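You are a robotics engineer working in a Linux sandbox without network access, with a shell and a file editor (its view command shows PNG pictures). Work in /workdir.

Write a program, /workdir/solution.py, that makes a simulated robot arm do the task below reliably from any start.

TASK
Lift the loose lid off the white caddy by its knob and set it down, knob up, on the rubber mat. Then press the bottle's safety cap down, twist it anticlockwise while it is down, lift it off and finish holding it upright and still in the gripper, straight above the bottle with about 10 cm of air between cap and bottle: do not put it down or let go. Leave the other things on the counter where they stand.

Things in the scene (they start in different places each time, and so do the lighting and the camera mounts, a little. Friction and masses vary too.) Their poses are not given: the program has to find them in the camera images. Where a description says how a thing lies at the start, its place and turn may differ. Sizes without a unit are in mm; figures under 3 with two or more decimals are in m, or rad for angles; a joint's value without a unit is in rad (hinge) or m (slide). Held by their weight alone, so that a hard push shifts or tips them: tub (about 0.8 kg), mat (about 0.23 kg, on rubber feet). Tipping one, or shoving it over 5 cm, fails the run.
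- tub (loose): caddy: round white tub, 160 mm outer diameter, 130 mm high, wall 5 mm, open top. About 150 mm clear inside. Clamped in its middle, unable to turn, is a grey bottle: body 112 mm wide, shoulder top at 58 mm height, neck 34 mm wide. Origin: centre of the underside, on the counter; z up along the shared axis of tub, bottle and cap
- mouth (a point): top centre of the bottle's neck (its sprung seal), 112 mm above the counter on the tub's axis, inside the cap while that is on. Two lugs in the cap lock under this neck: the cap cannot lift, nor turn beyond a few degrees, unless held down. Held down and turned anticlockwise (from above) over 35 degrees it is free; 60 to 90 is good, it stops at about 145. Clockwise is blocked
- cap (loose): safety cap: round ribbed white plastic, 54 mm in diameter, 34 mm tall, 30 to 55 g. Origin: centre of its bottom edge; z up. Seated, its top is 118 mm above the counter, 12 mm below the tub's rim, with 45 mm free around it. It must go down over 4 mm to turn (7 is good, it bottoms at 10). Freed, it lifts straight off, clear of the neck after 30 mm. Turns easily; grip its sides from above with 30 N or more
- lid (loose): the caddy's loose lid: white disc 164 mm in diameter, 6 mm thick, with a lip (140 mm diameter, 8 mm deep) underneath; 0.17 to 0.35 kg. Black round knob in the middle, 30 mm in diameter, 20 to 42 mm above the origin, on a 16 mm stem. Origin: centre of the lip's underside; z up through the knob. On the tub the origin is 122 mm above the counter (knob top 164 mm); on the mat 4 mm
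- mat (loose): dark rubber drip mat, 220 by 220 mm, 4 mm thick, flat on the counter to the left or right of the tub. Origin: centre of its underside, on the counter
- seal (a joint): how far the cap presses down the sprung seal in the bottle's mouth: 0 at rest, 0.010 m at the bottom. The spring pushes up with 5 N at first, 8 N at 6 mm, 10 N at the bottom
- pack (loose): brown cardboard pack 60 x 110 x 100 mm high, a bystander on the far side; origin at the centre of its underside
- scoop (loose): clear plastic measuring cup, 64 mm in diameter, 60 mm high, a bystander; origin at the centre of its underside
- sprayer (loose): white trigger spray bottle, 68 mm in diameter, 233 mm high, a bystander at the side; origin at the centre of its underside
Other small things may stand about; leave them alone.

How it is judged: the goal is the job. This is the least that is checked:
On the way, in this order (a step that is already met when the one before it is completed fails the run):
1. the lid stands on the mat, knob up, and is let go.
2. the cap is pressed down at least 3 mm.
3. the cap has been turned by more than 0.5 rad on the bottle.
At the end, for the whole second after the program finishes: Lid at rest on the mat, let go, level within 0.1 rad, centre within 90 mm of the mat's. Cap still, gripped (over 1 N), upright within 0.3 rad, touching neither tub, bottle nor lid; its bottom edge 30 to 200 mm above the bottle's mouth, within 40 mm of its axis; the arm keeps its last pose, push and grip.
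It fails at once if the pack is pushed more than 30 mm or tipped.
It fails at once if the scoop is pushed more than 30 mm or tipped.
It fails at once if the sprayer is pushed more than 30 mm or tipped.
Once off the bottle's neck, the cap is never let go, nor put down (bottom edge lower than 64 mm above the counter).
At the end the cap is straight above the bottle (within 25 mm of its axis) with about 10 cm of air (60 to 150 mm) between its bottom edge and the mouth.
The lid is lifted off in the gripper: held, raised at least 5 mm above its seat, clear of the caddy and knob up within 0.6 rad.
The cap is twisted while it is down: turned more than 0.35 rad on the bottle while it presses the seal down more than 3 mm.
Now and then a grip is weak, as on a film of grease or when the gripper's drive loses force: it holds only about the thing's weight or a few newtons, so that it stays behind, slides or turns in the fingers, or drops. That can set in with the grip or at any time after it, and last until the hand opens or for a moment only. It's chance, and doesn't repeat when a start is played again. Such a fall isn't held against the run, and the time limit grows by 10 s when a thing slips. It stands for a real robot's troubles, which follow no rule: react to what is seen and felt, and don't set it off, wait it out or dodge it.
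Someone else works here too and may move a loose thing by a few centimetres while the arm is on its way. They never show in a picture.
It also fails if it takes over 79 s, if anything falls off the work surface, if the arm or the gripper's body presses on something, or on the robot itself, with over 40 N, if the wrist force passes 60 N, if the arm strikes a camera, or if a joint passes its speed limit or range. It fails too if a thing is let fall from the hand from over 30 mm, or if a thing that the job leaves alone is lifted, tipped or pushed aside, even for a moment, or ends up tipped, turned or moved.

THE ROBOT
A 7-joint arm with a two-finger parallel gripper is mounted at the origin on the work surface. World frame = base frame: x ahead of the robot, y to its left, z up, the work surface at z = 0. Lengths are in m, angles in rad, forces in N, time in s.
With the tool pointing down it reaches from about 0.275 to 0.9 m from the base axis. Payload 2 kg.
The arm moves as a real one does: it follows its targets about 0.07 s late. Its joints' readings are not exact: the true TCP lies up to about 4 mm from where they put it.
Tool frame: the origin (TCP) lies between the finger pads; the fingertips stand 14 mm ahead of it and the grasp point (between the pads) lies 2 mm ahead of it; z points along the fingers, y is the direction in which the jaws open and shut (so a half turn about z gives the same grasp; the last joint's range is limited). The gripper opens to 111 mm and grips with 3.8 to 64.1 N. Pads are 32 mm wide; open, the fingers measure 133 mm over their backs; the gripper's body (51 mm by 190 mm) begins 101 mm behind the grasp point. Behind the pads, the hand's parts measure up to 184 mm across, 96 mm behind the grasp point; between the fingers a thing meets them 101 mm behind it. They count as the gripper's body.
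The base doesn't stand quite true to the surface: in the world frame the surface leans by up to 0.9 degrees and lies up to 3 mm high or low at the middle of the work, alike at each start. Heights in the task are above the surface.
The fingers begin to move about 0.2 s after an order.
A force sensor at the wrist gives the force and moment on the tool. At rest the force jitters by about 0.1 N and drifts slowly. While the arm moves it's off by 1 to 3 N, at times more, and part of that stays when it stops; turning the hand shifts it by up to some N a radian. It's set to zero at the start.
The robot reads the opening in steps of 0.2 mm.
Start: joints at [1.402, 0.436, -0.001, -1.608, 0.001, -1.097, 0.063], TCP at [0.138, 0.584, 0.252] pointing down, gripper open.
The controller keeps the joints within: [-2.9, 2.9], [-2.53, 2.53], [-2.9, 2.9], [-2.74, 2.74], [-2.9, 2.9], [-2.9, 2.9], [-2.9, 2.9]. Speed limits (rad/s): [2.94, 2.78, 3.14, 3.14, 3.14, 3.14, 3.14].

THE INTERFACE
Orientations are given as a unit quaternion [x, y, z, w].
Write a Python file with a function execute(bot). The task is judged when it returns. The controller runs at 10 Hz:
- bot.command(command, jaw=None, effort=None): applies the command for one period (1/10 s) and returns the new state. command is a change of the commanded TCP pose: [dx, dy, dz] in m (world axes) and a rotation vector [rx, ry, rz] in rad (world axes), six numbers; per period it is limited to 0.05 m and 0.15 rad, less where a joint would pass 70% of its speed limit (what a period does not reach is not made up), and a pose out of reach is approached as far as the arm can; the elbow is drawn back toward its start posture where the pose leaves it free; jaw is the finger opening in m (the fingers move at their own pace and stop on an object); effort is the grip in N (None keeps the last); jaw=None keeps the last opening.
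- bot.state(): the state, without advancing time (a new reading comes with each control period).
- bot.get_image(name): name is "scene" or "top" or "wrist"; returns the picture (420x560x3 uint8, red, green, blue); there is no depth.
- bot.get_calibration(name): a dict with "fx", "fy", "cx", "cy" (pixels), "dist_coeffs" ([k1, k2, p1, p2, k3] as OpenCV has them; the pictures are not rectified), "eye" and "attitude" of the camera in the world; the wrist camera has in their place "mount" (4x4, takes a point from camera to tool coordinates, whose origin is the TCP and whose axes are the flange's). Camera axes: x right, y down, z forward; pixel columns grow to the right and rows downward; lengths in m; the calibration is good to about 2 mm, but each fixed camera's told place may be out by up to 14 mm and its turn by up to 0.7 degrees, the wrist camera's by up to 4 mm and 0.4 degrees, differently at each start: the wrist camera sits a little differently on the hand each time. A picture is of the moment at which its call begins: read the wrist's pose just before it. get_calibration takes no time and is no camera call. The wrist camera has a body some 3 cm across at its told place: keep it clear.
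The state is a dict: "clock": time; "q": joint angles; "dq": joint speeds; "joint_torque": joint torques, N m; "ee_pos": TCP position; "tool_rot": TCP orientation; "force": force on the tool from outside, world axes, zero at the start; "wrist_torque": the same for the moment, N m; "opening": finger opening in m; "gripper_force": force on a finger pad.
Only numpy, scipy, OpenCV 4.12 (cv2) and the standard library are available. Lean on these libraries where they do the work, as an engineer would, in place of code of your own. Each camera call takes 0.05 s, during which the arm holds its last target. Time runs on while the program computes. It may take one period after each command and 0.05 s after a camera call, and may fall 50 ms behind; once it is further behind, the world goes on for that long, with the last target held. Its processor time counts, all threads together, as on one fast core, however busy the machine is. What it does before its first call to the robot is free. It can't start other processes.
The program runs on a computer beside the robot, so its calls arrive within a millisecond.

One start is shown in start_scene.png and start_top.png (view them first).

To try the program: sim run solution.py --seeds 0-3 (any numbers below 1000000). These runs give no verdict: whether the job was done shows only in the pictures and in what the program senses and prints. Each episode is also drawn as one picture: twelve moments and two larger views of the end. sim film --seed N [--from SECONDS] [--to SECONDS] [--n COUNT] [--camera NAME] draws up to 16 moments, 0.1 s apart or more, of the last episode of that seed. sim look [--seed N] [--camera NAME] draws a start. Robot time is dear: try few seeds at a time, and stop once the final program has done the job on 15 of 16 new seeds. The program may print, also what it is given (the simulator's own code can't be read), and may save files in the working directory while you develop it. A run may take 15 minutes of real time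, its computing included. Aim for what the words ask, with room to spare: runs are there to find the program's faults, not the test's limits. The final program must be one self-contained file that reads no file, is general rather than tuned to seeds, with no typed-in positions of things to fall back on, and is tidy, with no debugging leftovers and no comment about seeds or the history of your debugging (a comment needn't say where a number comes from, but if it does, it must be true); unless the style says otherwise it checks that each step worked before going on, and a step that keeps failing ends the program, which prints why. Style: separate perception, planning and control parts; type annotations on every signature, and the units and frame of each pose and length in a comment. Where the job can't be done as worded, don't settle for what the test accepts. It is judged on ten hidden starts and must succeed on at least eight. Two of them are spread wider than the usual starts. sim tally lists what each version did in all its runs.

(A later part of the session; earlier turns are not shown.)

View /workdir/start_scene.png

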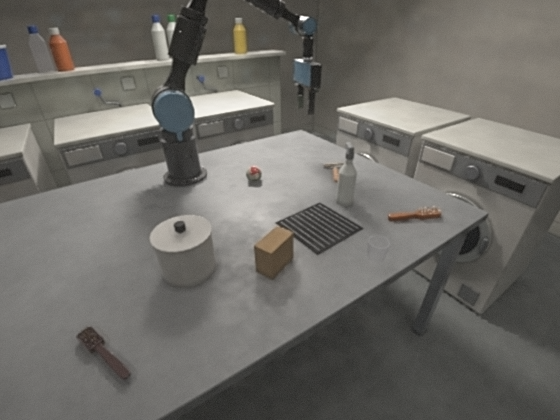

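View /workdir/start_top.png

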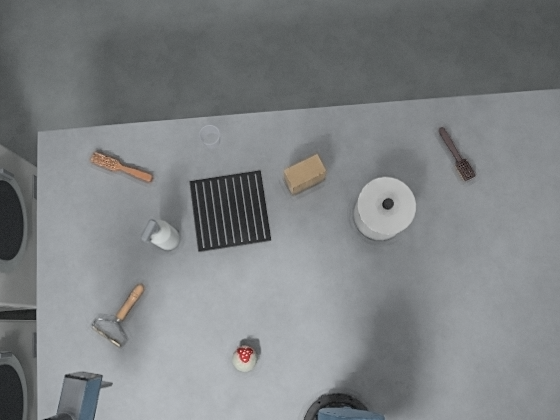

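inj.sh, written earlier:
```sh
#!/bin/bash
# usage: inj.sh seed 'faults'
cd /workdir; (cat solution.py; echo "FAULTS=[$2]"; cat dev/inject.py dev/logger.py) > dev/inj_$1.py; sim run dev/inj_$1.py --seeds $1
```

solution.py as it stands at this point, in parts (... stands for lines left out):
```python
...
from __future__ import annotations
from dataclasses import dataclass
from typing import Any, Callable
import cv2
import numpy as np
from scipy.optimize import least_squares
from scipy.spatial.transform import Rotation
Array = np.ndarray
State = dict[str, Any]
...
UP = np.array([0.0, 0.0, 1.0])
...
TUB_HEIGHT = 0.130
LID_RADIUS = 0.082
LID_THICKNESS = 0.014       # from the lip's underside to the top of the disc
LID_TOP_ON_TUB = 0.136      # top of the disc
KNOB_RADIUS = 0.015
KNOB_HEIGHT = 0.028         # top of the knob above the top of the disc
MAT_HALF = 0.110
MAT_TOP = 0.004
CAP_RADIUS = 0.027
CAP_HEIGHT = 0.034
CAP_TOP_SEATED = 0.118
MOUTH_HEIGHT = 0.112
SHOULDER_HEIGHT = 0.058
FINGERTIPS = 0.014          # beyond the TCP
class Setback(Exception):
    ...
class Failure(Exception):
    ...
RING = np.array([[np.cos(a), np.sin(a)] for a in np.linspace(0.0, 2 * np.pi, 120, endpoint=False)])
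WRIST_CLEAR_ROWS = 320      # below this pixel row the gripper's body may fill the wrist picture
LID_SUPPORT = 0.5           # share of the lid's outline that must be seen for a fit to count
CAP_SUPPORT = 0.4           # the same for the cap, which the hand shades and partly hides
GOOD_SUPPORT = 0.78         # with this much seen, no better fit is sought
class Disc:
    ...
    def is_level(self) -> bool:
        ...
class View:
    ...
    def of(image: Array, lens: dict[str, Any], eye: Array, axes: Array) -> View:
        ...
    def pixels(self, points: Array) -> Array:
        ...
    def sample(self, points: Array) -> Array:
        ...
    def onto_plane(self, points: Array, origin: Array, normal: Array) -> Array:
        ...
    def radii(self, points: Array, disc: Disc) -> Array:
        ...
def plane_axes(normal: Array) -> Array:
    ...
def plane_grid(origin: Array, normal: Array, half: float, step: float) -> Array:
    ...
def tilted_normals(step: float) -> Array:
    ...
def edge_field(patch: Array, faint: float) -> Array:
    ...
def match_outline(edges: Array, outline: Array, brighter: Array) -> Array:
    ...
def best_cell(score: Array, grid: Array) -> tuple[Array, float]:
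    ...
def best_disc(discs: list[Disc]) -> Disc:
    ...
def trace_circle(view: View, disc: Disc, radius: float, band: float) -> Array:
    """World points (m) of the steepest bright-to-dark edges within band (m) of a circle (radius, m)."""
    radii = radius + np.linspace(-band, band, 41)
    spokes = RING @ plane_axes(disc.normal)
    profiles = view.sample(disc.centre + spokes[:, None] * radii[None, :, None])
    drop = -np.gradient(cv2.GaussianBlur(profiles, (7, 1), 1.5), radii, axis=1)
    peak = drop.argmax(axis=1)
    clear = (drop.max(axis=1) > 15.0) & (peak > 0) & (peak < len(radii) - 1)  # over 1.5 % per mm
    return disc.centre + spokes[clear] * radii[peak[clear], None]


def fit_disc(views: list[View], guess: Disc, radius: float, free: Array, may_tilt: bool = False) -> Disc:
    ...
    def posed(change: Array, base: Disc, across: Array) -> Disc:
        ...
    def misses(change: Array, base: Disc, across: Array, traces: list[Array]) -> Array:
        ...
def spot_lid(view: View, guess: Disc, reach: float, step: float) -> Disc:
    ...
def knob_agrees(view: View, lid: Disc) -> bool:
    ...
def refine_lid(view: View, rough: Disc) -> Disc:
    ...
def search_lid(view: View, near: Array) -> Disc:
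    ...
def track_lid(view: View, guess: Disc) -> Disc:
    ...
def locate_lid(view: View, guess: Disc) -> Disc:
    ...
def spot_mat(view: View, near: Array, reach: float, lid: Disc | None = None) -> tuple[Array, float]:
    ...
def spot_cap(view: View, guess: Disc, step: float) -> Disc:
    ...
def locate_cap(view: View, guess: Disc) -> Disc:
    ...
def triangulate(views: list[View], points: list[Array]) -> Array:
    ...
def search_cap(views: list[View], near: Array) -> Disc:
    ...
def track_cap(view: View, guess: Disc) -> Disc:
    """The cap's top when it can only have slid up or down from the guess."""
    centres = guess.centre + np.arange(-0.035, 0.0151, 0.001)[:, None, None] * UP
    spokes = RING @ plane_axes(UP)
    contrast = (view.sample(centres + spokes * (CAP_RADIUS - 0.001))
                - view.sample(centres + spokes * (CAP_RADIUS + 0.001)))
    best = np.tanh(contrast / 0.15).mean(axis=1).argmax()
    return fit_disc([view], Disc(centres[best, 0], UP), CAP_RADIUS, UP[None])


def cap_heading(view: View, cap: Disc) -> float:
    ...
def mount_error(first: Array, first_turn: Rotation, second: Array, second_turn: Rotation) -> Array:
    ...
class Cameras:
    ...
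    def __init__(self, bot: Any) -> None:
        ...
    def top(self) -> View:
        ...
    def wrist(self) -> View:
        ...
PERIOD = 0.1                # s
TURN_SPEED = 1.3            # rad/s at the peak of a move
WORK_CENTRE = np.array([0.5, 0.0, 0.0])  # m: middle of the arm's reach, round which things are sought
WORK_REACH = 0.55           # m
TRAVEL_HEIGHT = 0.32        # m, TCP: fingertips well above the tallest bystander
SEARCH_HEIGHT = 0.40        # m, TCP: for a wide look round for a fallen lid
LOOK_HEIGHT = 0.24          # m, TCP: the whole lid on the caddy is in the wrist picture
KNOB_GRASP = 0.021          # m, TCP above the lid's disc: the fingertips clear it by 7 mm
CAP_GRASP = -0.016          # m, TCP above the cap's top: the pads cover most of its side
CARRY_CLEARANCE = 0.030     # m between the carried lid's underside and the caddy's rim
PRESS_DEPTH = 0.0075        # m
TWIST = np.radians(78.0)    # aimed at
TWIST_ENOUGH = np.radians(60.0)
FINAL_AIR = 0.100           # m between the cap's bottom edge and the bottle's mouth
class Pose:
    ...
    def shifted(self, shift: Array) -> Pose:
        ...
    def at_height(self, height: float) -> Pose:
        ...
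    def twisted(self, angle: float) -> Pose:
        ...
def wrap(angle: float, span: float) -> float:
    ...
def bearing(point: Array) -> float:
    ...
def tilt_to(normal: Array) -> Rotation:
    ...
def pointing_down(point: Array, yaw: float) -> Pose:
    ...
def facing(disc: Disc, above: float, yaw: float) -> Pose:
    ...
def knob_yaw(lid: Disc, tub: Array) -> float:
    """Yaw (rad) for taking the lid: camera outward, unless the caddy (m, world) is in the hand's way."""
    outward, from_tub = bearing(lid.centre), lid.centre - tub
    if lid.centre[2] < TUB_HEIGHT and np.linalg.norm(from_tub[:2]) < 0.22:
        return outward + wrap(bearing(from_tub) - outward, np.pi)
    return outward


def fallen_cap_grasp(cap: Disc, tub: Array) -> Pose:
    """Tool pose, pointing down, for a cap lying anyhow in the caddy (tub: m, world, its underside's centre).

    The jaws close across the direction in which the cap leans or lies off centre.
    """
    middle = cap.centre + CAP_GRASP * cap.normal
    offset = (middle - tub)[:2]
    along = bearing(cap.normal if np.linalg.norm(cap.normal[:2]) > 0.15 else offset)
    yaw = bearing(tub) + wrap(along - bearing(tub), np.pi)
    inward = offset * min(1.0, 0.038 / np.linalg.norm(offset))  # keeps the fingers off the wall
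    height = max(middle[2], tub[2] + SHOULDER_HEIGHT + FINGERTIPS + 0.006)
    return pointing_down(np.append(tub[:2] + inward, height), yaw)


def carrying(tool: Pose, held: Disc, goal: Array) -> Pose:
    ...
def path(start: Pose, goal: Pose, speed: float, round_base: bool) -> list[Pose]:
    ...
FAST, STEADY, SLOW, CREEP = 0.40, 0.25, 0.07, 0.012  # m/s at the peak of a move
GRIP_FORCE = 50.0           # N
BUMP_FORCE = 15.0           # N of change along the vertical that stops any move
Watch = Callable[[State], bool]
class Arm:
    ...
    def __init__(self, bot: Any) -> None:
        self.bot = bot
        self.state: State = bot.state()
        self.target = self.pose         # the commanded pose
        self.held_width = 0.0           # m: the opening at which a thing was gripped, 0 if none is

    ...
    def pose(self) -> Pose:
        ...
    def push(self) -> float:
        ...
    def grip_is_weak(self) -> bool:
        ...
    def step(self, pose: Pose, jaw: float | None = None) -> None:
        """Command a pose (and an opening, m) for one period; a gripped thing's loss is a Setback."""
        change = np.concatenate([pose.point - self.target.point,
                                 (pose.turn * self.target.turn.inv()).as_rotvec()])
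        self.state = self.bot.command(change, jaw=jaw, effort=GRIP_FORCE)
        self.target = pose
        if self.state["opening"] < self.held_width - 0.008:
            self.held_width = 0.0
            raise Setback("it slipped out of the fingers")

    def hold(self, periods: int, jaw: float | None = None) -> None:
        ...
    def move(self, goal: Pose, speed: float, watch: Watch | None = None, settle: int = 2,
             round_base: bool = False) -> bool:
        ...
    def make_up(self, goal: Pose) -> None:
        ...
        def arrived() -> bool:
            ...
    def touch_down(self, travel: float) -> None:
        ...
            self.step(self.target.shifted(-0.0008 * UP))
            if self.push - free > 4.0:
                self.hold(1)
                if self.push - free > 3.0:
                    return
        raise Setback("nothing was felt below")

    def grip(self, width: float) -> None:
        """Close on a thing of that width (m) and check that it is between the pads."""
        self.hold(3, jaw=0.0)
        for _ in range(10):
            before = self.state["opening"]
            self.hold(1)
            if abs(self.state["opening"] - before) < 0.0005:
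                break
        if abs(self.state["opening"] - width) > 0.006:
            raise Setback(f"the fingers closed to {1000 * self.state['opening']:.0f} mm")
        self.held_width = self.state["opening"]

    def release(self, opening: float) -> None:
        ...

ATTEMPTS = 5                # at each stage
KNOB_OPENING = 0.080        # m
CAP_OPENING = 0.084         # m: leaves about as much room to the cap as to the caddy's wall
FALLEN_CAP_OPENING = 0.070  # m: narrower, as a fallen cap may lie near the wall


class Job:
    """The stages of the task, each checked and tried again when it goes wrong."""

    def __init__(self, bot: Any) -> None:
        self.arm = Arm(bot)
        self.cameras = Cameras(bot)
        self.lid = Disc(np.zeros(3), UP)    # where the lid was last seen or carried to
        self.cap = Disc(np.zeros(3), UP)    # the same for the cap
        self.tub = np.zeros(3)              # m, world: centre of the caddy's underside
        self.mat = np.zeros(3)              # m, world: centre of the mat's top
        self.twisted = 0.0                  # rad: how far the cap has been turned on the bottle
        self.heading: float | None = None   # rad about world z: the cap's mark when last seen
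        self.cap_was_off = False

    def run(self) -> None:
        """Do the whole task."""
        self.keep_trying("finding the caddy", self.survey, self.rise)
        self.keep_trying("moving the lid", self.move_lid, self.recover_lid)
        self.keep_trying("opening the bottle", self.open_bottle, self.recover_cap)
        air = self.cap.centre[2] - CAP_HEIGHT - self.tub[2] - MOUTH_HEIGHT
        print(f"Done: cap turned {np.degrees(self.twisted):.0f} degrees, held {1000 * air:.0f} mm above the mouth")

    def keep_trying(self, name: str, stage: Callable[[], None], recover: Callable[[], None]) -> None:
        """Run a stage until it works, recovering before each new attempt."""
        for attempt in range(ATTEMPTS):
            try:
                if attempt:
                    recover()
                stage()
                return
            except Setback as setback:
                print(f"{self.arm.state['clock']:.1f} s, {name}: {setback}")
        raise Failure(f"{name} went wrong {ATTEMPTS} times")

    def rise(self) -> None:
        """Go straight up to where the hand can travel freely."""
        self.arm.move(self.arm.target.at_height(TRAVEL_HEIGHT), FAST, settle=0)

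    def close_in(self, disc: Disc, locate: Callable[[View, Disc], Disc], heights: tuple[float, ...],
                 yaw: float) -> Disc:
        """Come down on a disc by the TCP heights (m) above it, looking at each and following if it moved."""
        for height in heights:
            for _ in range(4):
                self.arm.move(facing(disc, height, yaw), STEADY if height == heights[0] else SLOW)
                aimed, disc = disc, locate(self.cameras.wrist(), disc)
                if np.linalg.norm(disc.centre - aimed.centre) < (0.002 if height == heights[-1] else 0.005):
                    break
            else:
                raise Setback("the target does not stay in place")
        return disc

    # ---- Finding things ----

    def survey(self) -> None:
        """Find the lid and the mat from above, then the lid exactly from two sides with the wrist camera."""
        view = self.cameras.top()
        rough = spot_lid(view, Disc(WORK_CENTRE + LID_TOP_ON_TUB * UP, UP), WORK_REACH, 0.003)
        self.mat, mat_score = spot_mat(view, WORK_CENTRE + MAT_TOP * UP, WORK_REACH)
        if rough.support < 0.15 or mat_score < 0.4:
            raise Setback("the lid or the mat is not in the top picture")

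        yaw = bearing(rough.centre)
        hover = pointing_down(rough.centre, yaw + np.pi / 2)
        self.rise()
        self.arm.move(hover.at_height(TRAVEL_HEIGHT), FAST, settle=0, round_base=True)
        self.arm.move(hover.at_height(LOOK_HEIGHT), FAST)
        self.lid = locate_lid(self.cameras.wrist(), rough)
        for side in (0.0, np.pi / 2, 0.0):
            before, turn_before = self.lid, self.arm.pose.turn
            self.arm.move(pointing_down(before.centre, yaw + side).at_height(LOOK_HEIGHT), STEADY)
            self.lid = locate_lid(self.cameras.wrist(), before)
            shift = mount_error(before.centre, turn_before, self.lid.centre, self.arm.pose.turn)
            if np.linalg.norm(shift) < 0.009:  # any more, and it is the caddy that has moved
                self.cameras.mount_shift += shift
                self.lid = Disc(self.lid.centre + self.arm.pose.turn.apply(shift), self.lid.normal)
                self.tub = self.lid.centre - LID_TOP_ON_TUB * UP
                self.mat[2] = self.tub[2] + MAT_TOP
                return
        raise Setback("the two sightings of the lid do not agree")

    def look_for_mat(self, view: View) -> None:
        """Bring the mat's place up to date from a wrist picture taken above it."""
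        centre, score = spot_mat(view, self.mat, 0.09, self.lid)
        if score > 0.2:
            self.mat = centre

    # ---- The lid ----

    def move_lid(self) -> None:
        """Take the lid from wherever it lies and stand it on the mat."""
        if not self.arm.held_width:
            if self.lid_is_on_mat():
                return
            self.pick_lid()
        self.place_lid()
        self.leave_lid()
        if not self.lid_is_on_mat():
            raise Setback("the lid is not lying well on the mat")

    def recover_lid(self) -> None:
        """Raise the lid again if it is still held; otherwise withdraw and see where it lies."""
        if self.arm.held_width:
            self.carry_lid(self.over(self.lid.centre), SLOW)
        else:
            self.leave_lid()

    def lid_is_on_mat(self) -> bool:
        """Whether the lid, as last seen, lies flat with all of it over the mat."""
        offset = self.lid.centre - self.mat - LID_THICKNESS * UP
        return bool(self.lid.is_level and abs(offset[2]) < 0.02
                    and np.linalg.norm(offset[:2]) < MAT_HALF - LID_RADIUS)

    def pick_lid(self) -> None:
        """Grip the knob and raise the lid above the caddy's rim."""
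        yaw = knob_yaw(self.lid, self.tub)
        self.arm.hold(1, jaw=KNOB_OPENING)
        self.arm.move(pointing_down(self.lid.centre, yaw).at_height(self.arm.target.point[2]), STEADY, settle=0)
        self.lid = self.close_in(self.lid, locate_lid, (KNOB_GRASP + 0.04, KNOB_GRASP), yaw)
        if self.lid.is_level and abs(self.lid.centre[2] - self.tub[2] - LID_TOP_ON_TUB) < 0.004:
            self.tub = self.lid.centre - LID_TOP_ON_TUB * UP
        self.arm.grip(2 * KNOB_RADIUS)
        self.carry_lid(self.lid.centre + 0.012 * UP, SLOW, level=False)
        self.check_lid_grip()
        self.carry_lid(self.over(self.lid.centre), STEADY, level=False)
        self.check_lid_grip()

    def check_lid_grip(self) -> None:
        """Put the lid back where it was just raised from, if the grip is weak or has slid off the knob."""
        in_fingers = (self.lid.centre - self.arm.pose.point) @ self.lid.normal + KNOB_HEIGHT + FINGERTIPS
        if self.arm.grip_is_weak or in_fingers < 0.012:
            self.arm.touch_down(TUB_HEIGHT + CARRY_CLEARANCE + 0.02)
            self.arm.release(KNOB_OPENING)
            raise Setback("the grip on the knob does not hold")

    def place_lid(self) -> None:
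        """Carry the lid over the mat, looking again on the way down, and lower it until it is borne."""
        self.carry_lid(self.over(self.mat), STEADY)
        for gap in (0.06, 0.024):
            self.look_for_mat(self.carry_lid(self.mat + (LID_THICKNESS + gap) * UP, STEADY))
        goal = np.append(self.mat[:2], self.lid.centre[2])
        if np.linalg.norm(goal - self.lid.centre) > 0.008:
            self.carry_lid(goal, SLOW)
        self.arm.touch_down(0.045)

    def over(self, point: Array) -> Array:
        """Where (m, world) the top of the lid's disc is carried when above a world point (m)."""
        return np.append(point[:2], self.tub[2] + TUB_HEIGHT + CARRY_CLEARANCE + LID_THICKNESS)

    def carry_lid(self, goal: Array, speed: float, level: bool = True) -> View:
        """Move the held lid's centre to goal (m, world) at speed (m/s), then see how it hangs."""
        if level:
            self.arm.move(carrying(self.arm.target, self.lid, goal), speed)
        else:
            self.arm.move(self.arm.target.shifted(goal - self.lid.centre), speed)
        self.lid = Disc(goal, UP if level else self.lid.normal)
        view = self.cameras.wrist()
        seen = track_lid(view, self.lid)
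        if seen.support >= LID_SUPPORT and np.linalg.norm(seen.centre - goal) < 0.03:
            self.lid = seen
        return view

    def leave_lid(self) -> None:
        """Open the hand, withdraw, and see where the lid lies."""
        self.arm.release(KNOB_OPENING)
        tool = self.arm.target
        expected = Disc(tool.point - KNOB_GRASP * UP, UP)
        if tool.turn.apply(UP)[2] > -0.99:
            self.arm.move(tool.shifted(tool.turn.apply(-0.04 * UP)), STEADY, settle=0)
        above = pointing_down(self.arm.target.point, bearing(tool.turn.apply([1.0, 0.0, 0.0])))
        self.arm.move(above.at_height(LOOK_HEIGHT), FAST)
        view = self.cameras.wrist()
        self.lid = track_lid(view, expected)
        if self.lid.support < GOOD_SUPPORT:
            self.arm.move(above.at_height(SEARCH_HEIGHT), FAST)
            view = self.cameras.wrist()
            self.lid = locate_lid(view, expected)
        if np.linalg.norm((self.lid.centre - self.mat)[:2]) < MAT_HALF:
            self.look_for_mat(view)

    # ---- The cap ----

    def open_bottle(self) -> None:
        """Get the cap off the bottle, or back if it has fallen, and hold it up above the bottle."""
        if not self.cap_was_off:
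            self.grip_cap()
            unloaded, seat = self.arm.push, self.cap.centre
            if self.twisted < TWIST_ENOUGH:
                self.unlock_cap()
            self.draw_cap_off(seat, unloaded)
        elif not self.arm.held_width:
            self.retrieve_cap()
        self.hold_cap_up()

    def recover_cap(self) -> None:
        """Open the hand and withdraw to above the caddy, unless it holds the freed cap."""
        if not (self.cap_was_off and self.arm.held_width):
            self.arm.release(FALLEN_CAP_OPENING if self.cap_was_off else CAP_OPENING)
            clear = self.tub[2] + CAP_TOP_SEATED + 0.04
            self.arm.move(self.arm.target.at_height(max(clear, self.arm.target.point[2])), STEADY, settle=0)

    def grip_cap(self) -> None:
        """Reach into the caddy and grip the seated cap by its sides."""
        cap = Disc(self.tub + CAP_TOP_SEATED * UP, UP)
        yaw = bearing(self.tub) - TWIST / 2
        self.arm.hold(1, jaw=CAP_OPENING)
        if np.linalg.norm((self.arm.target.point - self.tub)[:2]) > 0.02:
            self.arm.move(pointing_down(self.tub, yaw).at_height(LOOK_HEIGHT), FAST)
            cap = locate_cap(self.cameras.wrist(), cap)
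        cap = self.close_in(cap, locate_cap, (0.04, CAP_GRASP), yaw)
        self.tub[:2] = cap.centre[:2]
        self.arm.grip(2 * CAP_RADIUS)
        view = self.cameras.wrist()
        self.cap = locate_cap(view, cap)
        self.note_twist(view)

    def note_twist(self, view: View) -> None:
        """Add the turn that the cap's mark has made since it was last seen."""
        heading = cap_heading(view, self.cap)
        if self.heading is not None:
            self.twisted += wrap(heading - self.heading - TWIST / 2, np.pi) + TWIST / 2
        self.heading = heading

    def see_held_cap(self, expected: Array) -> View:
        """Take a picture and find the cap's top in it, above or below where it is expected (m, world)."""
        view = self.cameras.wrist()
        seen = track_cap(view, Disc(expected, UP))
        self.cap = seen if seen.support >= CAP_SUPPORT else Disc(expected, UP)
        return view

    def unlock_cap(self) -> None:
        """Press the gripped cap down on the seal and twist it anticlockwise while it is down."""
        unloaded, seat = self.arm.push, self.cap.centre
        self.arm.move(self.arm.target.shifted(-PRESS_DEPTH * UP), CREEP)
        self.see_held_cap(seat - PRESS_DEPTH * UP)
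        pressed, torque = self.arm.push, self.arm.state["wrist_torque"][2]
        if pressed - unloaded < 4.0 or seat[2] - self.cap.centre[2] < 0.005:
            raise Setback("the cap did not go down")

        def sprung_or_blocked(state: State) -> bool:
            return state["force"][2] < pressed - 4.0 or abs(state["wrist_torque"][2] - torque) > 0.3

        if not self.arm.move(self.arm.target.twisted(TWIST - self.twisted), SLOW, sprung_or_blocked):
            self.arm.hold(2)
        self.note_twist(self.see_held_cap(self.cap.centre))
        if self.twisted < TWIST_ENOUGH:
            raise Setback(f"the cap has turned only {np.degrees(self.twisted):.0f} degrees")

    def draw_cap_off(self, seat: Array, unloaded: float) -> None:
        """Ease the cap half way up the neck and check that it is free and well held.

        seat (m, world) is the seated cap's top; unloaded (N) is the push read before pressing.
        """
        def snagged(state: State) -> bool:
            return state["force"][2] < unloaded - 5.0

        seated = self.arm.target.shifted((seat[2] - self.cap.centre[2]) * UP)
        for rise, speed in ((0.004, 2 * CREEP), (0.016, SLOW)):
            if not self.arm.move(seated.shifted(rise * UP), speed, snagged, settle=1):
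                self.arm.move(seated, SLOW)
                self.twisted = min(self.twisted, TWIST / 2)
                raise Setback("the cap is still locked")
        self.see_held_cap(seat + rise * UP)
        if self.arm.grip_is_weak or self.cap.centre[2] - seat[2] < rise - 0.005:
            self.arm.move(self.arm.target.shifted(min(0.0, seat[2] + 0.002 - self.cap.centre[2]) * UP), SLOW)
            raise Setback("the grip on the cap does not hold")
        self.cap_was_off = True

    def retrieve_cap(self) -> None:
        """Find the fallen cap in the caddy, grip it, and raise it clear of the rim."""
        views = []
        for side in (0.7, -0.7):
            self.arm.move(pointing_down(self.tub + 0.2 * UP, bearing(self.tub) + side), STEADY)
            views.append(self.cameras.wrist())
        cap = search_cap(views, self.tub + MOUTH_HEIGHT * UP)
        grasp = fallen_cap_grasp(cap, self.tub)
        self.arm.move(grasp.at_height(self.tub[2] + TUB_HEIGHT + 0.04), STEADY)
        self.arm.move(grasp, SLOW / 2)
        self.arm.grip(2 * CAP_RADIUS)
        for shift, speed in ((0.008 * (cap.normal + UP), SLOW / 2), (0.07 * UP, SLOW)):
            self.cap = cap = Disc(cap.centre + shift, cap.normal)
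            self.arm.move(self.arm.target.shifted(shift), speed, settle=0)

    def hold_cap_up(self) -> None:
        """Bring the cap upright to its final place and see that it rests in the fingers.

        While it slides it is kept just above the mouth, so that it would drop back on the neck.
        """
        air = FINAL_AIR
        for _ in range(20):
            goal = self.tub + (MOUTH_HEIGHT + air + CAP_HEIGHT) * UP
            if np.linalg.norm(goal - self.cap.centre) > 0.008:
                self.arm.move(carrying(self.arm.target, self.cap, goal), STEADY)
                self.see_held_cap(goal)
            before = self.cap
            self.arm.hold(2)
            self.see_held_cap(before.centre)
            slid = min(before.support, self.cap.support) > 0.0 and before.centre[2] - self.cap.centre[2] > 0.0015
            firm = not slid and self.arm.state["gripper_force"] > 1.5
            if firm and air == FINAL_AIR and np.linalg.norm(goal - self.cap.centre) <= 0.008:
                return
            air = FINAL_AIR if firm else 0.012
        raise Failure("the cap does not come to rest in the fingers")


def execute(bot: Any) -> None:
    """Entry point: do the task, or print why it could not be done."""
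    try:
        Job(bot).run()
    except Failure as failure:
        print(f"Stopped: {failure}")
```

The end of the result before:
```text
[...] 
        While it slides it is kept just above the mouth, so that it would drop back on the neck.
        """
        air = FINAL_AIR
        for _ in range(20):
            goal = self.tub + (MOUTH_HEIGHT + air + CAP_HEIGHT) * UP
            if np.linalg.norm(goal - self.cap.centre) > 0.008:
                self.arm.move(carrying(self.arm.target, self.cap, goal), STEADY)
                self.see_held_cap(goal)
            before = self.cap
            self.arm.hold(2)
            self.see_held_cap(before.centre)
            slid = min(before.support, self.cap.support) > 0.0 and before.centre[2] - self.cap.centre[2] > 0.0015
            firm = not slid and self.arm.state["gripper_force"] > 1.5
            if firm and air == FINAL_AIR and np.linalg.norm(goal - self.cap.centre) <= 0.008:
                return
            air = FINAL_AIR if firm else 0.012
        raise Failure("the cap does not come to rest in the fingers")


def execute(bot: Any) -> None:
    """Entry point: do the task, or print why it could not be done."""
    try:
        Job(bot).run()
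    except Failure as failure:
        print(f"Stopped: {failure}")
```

```bash
cd /workdir; cp /tmp/s2.py solution.py; python3 - <<'E'
s=open('solution.py').read()
def rep(a,b):
    global s
    assert s.count(a)==1,(a,s.count(a))
    s=s.replace(a,b)
def block(start,end,new):
    global s
    a=s.index(start); b=s.index(end,a); s=s[:a]+new+s[b:]
rep('of the steepest bright-to-dark edges within band (m) of a circle (radius, m).','of the steepest edges within band (m) of a bright disc\'s outline (radius, m).')
rep("    drop = np.maximum(drop, -0.4 * drop)\n","    drop = np.maximum(drop, -0.4 * drop)  # in places what lies beyond is the brighter\n")
rep('''        self.held_width = 0.0           # m: the opening at which a thing was gripped, 0 if none is
''','''        self.load: Disc | None = None   # top of the gripped thing, which moves with the commanded pose
        self.load_width = 0.0           # m: the opening at which it was gripped
''')
block('''        change = np.concatenate([pose.point''','''    def hold(''','''        turn = pose.turn * self.target.turn.inv()
        change = np.concatenate([pose.point - self.target.point, turn.as_rotvec()])
        self.state = self.bot.command(change, jaw=jaw, effort=GRIP_FORCE)
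        previous, self.target = self.target, pose
        if self.load is None:
            return
        if self.state["opening"] < self.load_width - 0.008:
            self.load = None
            raise Setback("it slipped out of the fingers")
        self.load = Disc(pose.point + turn.apply(self.load.centre - previous.point),
                         turn.apply(self.load.normal))

''')
rep('''    def grip(self, width: float) -> None:
        """Close on a thing of that width (m) and check that it is between the pads."""''','''    def carry(self, goal: Array, speed: float) -> None:
        """Bring the top of the load to goal (m, world), level, at speed (m/s)."""
        self.move(carrying(self.target, self.load, goal), speed)

    def pull(self, shift: Array, speed: float, unloaded: float) -> bool:
        """Move the load by shift (m, world) at speed (m/s); False, and back again, if something holds it.

        unloaded (N) is the push read with nothing bearing on the tool.
        """
        start = self.target
        if self.move(start.shifted(shift), speed, lambda state: state["force"][2] < unloaded - 5.0, settle=1):
            return True
        self.move(start, speed)
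        return False

    def grip(self, thing: Disc, width: float) -> None:
        """Close on a thing of that width (m) and check that it is between the pads."""''')
rep('''        self.held_width = self.state["opening"]''','''        self.load, self.load_width = thing, self.state["opening"]''')
rep('''        self.held_width = 0.0
        self.hold(1, jaw=opening)''','''        self.load = None
        self.hold(1, jaw=opening)''')
block("class Job:","def execute",'''class Job:
    """The stages of the task, each checked and tried again when it goes wrong."""

    def __init__(self, bot: Any) -> None:
        self.arm = Arm(bot)
        self.cameras = Cameras(bot)
        self.start = self.arm.target        # from here the arm is out of the top camera's way
        self.lid = Disc(np.zeros(3), UP)    # where the lid was last seen lying
        self.tub = np.zeros(3)              # m, world: centre of the caddy's underside
        self.mat = np.zeros(3)              # m, world: centre of the mat's top
        self.twisted = 0.0                  # rad: how far the cap has been turned on the bottle
        self.heading: float | None = None   # rad about world z: the cap's mark when last seen
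        self.cap_is_free = False

    def run(self) -> None:
        """Do the whole task."""
        self.keep_trying("finding the caddy", self.survey, lambda: self.travel(self.start))
        self.keep_trying("moving the lid", self.move_lid, self.recover_lid)
        self.keep_trying("opening the bottle", self.open_bottle, self.recover_cap)
        air = self.arm.load.centre[2] - CAP_HEIGHT - self.tub[2] - MOUTH_HEIGHT
        print(f"Done: cap turned {np.degrees(self.twisted):.0f} degrees, "
              f"held {1000 * air:.0f} mm above the mouth")

    def keep_trying(self, name: str, stage: Callable[[], None], recover: Callable[[], None]) -> None:
        """Run a stage until it works, recovering before each new attempt."""
        for attempt in range(ATTEMPTS):
            try:
                if attempt:
                    recover()
                stage()
                return
            except Setback as setback:
                print(f"{self.arm.state['clock']:.1f} s, {name}: {setback}")
        raise Failure(f"{name} went wrong {ATTEMPTS} times")

    def travel(self, goal: Pose) -> None:
        """Go up, round the base above everything on the counter, and down to goal."""
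        self.arm.move(self.arm.target.at_height(TRAVEL_HEIGHT), FAST, settle=0)
        self.arm.move(goal.at_height(TRAVEL_HEIGHT), FAST, settle=0, round_base=True)
        self.arm.move(goal, FAST)

    def close_in(self, disc: Disc, locate: Callable[[View, Disc], Disc], grasp: float, standoff: float,
                 yaw: float) -> Disc:
        """Come down on a disc at yaw (rad), looking after each move and following it if it has moved.

        The TCP ends grasp (m) above the disc, and pauses standoff (m) short of that.
        """
        for above, speed, tolerance in ((grasp + standoff, STEADY, 0.005), (grasp, SLOW, 0.002)):
            for _ in range(4):
                self.arm.move(facing(disc, above, yaw), speed)
                aimed, disc = disc, locate(self.cameras.wrist(), disc)
                if np.linalg.norm(disc.centre - aimed.centre) < tolerance:
                    break
            else:
                raise Setback("the target does not stay in place")
        return disc

    # ---- Finding things ----

    def survey(self) -> None:
        """Find the lid and the mat from above, then go to the caddy and measure it exactly."""
        view = self.cameras.top()
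        rough = spot_lid(view, Disc(WORK_CENTRE + LID_TOP_ON_TUB * UP, UP), WORK_REACH, 0.003)
        self.mat, mat_score = spot_mat(view, WORK_CENTRE + MAT_TOP * UP, WORK_REACH)
        if rough.support < 0.15 or mat_score < 0.4:
            raise Setback("the lid or the mat is not in the top picture")
        self.travel(pointing_down(rough.centre, bearing(rough.centre) + np.pi / 2).at_height(LOOK_HEIGHT))
        self.lid = self.calibrate_on(locate_lid(self.cameras.wrist(), rough))
        self.tub = self.lid.centre - LID_TOP_ON_TUB * UP
        self.mat[2] = self.tub[2] + MAT_TOP

    def calibrate_on(self, lid: Disc) -> Disc:
        """Correct the wrist camera's place by seeing the lid again a quarter turn on; returns the lid.

        A large correction may mean that the caddy was moved meanwhile, so it must be found twice.
        """
        yaw, last_shift = bearing(lid.centre), np.zeros(3)
        for side in (0.0, np.pi / 2, 0.0):
            before, turn_before = lid, self.arm.pose.turn
            self.arm.move(pointing_down(before.centre, yaw + side).at_height(LOOK_HEIGHT), STEADY)
            lid = locate_lid(self.cameras.wrist(), before)
            shift = mount_error(before.centre, turn_before, lid.centre, self.arm.pose.turn)
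            if np.linalg.norm(shift) < 0.006 or np.linalg.norm(shift - last_shift) < 0.002:
                self.cameras.mount_shift += shift
                return Disc(lid.centre + self.arm.pose.turn.apply(shift), lid.normal)
            last_shift = shift
        raise Setback("the sightings of the lid do not agree")

    def look_for_mat(self, view: View, lid: Disc) -> None:
        """Bring the mat's place up to date from a wrist picture with the lid over it."""
        centre, score = spot_mat(view, self.mat, 0.09, lid)
        if score > 0.2:
            self.mat = centre

    # ---- The lid ----

    def move_lid(self) -> None:
        """Take the lid from wherever it lies and stand it on the mat."""
        if self.arm.load is None:
            if self.lid_is_on_mat():
                return
            self.pick_lid()
        self.place_lid()
        self.leave_lid()
        if not self.lid_is_on_mat():
            raise Setback("the lid is not lying well on the mat")

    def recover_lid(self) -> None:
        """Raise the lid again if it is still held; otherwise withdraw and see where it lies."""
        if self.arm.load is None:
            self.leave_lid()
        else:
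            self.arm.carry(self.over(self.arm.load.centre), SLOW)
            self.see_held_lid()

    def lid_is_on_mat(self) -> bool:
        """Whether the lid, as last seen, lies flat with all of it over the mat."""
        offset = self.lid.centre - self.mat - LID_THICKNESS * UP
        return bool(self.lid.is_level and abs(offset[2]) < 0.02
                    and np.linalg.norm(offset[:2]) < MAT_HALF - LID_RADIUS)

    def over(self, point: Array) -> Array:
        """Where (m, world) the top of the lid's disc is carried when above a world point (m)."""
        return np.append(point[:2], self.tub[2] + TUB_HEIGHT + CARRY_CLEARANCE + LID_THICKNESS)

    def pick_lid(self) -> None:
        """Grip the knob and raise the lid above the caddy's rim; put it back if the grip does not hold."""
        yaw = knob_yaw(self.lid, self.tub)
        self.arm.hold(1, jaw=KNOB_OPENING)
        above = pointing_down(self.lid.centre, yaw).at_height(self.arm.target.point[2])
        self.arm.move(above, STEADY, settle=0)
        self.lid = self.close_in(self.lid, locate_lid, KNOB_GRASP, 0.040, yaw)
        if self.lid.is_level and abs(self.lid.centre[2] - self.tub[2] - LID_TOP_ON_TUB) < 0.004:
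            self.tub = self.lid.centre - LID_TOP_ON_TUB * UP
        self.arm.grip(self.lid, 2 * KNOB_RADIUS)
        for goal, speed in ((self.lid.centre + 0.012 * UP, SLOW), (self.over(self.lid.centre), STEADY)):
            self.arm.move(self.arm.target.shifted((goal - self.arm.load.centre)[2] * UP), speed)
            self.see_held_lid()
            if self.arm.grip_is_weak or knob_between_pads(self.arm.load, self.arm.pose) < 0.012:
                self.arm.touch_down(goal[2] - self.lid.centre[2] + 0.02)
                self.arm.release(KNOB_OPENING)
                raise Setback("the grip on the knob does not hold")

    def see_held_lid(self) -> View:
        """Take a picture and find in it how the lid hangs in the fingers."""
        view = self.cameras.wrist()
        seen = track_lid(view, self.arm.load)
        if seen.support >= LID_SUPPORT and np.linalg.norm(seen.centre - self.arm.load.centre) < 0.03:
            self.arm.load = seen
        return view

    def place_lid(self) -> None:
        """Carry the lid over the mat, looking again on the way down, and lower it until it is borne."""
        self.arm.carry(self.over(self.mat), STEADY)
        self.see_held_lid()
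        for gap in (0.060, 0.024):  # m under the lid; the last is more than it can slide in the fingers
            self.arm.carry(self.mat + (LID_THICKNESS + gap) * UP, STEADY)
            view = self.see_held_lid()
            self.look_for_mat(view, self.arm.load)
        centred = np.append(self.mat[:2], self.arm.load.centre[2])
        if np.linalg.norm(centred - self.arm.load.centre) > 0.008:
            self.arm.carry(centred, SLOW)
        self.arm.touch_down(0.045)

    def leave_lid(self) -> None:
        """Open the hand, withdraw, and see where the lid lies."""
        self.arm.release(KNOB_OPENING)
        tool = self.arm.target
        camera_side, _, fingers = tool.turn.as_matrix().T
        expected = Disc(tool.point + KNOB_GRASP * fingers, -fingers)
        if not expected.is_level:
            self.arm.move(tool.shifted(-0.04 * fingers), STEADY, settle=0)
        above = pointing_down(self.arm.target.point, bearing(camera_side))
        self.arm.move(above.at_height(LOOK_HEIGHT), FAST)
        view = self.cameras.wrist()
        self.lid = track_lid(view, expected)
        if self.lid.support < GOOD_SUPPORT:
            self.arm.move(above.at_height(SEARCH_HEIGHT), FAST)
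            view = self.cameras.wrist()
            self.lid = locate_lid(view, expected)
        if np.linalg.norm((self.lid.centre - self.mat)[:2]) < MAT_HALF:
            self.look_for_mat(view, self.lid)

    # ---- The cap ----

    def open_bottle(self) -> None:
        """Get the cap off the bottle, or back if it has fallen, and hold it up above the bottle."""
        if not self.cap_is_free:
            self.grip_cap()
            unloaded, seat = self.arm.push, self.arm.load.centre[2]
            if self.twisted < TWIST_ENOUGH:
                self.unlock_cap()
            self.draw_cap_off(seat, unloaded)
        elif self.arm.load is None:
            self.retrieve_cap()
        self.hold_cap_up()

    def recover_cap(self) -> None:
        """Open the hand and withdraw it to above the caddy, unless it holds the freed cap."""
        if not self.cap_is_free or self.arm.load is None:
            self.arm.release(FALLEN_CAP_OPENING if self.cap_is_free else CAP_OPENING)
        height = max(self.tub[2] + TUB_HEIGHT + 2 * FINGERTIPS, self.arm.target.point[2])
        self.arm.move(self.arm.target.at_height(height), STEADY, settle=0)

    def grip_cap(self) -> None:
        """Reach into the caddy and grip the seated cap by its sides."""
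        cap = Disc(self.tub + CAP_TOP_SEATED * UP, UP)
        yaw = bearing(self.tub) - TWIST / 2
        self.arm.hold(1, jaw=CAP_OPENING)
        if np.linalg.norm((self.arm.target.point - self.tub)[:2]) > 0.02:
            self.arm.move(pointing_down(self.tub, yaw).at_height(LOOK_HEIGHT), FAST)
            cap = locate_cap(self.cameras.wrist(), cap)
        cap = self.close_in(cap, locate_cap, CAP_GRASP, 0.056, yaw)
        self.tub[:2] = cap.centre[:2]
        self.arm.grip(cap, 2 * CAP_RADIUS)
        view = self.cameras.wrist()
        self.arm.load = locate_cap(view, cap)
        self.note_twist(view)

    def note_twist(self, view: View) -> None:
        """Add the turn that the gripped cap's mark has made since it was last seen."""
        heading = cap_heading(view, self.arm.load)
        if self.heading is not None:
            self.twisted += wrap(heading - self.heading - TWIST / 2, np.pi) + TWIST / 2
        self.heading = heading

    def see_held_cap(self) -> View:
        """Take a picture and find in it how far the cap has slid in the fingers."""
        view = self.cameras.wrist()
        seen = track_cap(view, self.arm.load)
        if seen.support >= CAP_SUPPORT:
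            self.arm.load = seen
        return view

    def unlock_cap(self) -> None:
        """Press the gripped cap down on the seal and twist it anticlockwise while it is down."""
        unloaded, seat = self.arm.push, self.arm.load.centre[2]
        self.arm.move(self.arm.target.shifted(-PRESS_DEPTH * UP), CREEP)
        self.see_held_cap()
        pressed, torque = self.arm.push, self.arm.state["wrist_torque"][2]
        if pressed - unloaded < 4.0 or seat - self.arm.load.centre[2] < 0.005:
            raise Setback("the cap did not go down")

        def sprung_or_blocked(state: State) -> bool:
            return state["force"][2] < pressed - 4.0 or abs(state["wrist_torque"][2] - torque) > 0.3

        if not self.arm.move(self.arm.target.twisted(TWIST - self.twisted), SLOW, sprung_or_blocked):
            self.arm.hold(2)
        self.note_twist(self.see_held_cap())
        if self.twisted < TWIST_ENOUGH:
            raise Setback(f"the cap has turned only {np.degrees(self.twisted):.0f} degrees")

    def draw_cap_off(self, seat: float, unloaded: float) -> None:
        """Ease the cap half way up the neck and check that it is free and well held.

        seat (m, world z) is the seated cap's top; unloaded (N) is the push read before pressing.
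        """
        for rise, speed in ((0.004, 2 * CREEP), (0.016, SLOW)):
            if not self.arm.pull((seat + rise - self.arm.load.centre[2]) * UP, speed, unloaded):
                self.twisted = min(self.twisted, TWIST / 2)
                raise Setback("the cap is still locked")
        self.see_held_cap()
        risen = self.arm.load.centre[2] - seat
        if self.arm.grip_is_weak or risen < rise - 0.005:
            self.arm.move(self.arm.target.shifted(-max(risen - 0.002, 0.0) * UP), SLOW)
            raise Setback("the grip on the cap does not hold")
        self.cap_is_free = True

    def retrieve_cap(self) -> None:
        """Find the fallen cap in the caddy, grip it, and raise it clear of the rim."""
        views = []
        for side in (0.7, -0.7):
            self.arm.move(pointing_down(self.tub + 0.2 * UP, bearing(self.tub) + side), STEADY)
            views.append(self.cameras.wrist())
        cap = search_cap(views, self.tub + MOUTH_HEIGHT * UP)
        grasp = fallen_cap_grasp(cap, self.tub)
        self.arm.move(grasp.at_height(self.tub[2] + TUB_HEIGHT + 0.04), STEADY)
        self.arm.move(grasp, SLOW / 2)
        unloaded = self.arm.push
        self.arm.grip(cap, 2 * CAP_RADIUS)
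        if not self.arm.pull(0.008 * (cap.normal + UP), SLOW / 2, unloaded):
            self.arm.release(FALLEN_CAP_OPENING)
            raise Setback("the fallen cap is caught on the neck")
        self.arm.move(self.arm.target.shifted(0.07 * UP), SLOW, settle=0)

    def hold_cap_up(self) -> None:
        """Bring the cap upright to its final place and see that it rests in the fingers.

        While it slides it is kept just above the mouth, so that it would drop back on the neck.
        """
        air = FINAL_AIR
        for _ in range(20):
            goal = self.tub + (MOUTH_HEIGHT + air + CAP_HEIGHT) * UP
            if np.linalg.norm(goal - self.arm.load.centre) > 0.008:
                self.arm.carry(goal, STEADY)
                self.see_held_cap()
            height = self.arm.load.centre[2]
            self.arm.hold(2)
            self.see_held_cap()
            firm = height - self.arm.load.centre[2] < 0.0015 and self.arm.state["gripper_force"] > 1.5
            if firm and air == FINAL_AIR and np.linalg.norm(goal - self.arm.load.centre) <= 0.008:
                return
            air = FINAL_AIR if firm else 0.020
        raise Failure("the cap does not come to rest in the fingers")


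''')
rep('''def fallen_cap_grasp(''','''def knob_between_pads(lid: Disc, tool: Pose) -> float:
    """How much of the knob's height (m) is between the pads."""
    return float((lid.centre - tool.point) @ lid.normal) + KNOB_HEIGHT + FINGERTIPS


def fallen_cap_grasp(''')
rep("    centres = guess.centre + np.arange(-0.035, 0.0151, 0.001)[:, None, None] * UP\n    spokes = RING @ plane_axes(UP)\n","    centres = guess.centre + np.arange(-0.035, 0.0151, 0.001)[:, None, None] * UP\n    spokes = RING @ plane_axes(guess.normal)\n")
rep("Disc(centres[best, 0], UP), CAP_RADIUS, UP[None])","Disc(centres[best, 0], guess.normal), CAP_RADIUS, UP[None])")
open('solution.py','w').write(s)
E
grep -n "held_width\|cap_was_off\|self.cap\b" solution.py; awk 'length>112' solution.py
sed 's/in load(/in _load(/' dev/t2.py | cat solution.py dev/ld.py - > /tmp/t.py; python3 /tmp/t.py
dev/inj.sh 9 '("drop","lid",lambda r,z,a:z>.0005),("drop","lid",lambda r,z,a:r>.028),("drop","cap",lambda r,z,a:a>.2)'
```

```text
4.0 [  0.3   0.  100. ] [ 0.   0.  97.5] 0
5.3 [ 0.1  0.  97.5] [ 0.   0.  97.5] 0
7.7 [ 0.1  0.  95.8] [ 0.   0.  94.2] 0
10.0 [ 0.1  0.  95. ] [ 0.   0.  94.2] 0
12.4 [ 0.4  0.  90. ] [ 0.   0.  86.7] 0
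13.7 [ 1.5  0.  81.7] [ 0.   0.  72.5] 1
15.1 [ 0.1  0.  85. ] [ 0.   0.  82.5] 0
16.4 [ 0.3  0.  85. ] [ 0.   0.  78.3] 0
18.9 [ 0.3  0.  89.2] [ 0.  0. 85.] 0
20.8 [ 0.3  0.  83.3] [ 0.   0.  81.7] 0
24.7 [ 1.2  0.  79.2] [ 0.  0. 75.] 0
26.5 [ 0.2  0.  99.2] [ 0.   0.  97.5] 0
seed 9: ran (58.21 s, 1.21 s of it while the program computed)
  peaks (forces smoothed over 0.04 s; joint_speed as a share of its limit): {'wrist_N': 13.67, 'joint_speed': 0.41}; upsets: ['mat was moved 22 mm at 25.4 s']
  printed:
    INJECT drop lid 11.2
    12.3 s, moving the lid: the grip on the knob does not hold
    INJECT drop lid 18.2
    18.9 s, moving the lid: it slipped out of the fingers
    INJECT drop cap 46.7
    47.2 s, opening the bottle: the cap has turned only 28 degrees
    Done: cap turned 78 degrees, held 100 mm above the mouth
    LOG log_294888.pk
seed 9 drawn, picture: /workdir/pics/film_12_9.png
1 run
```

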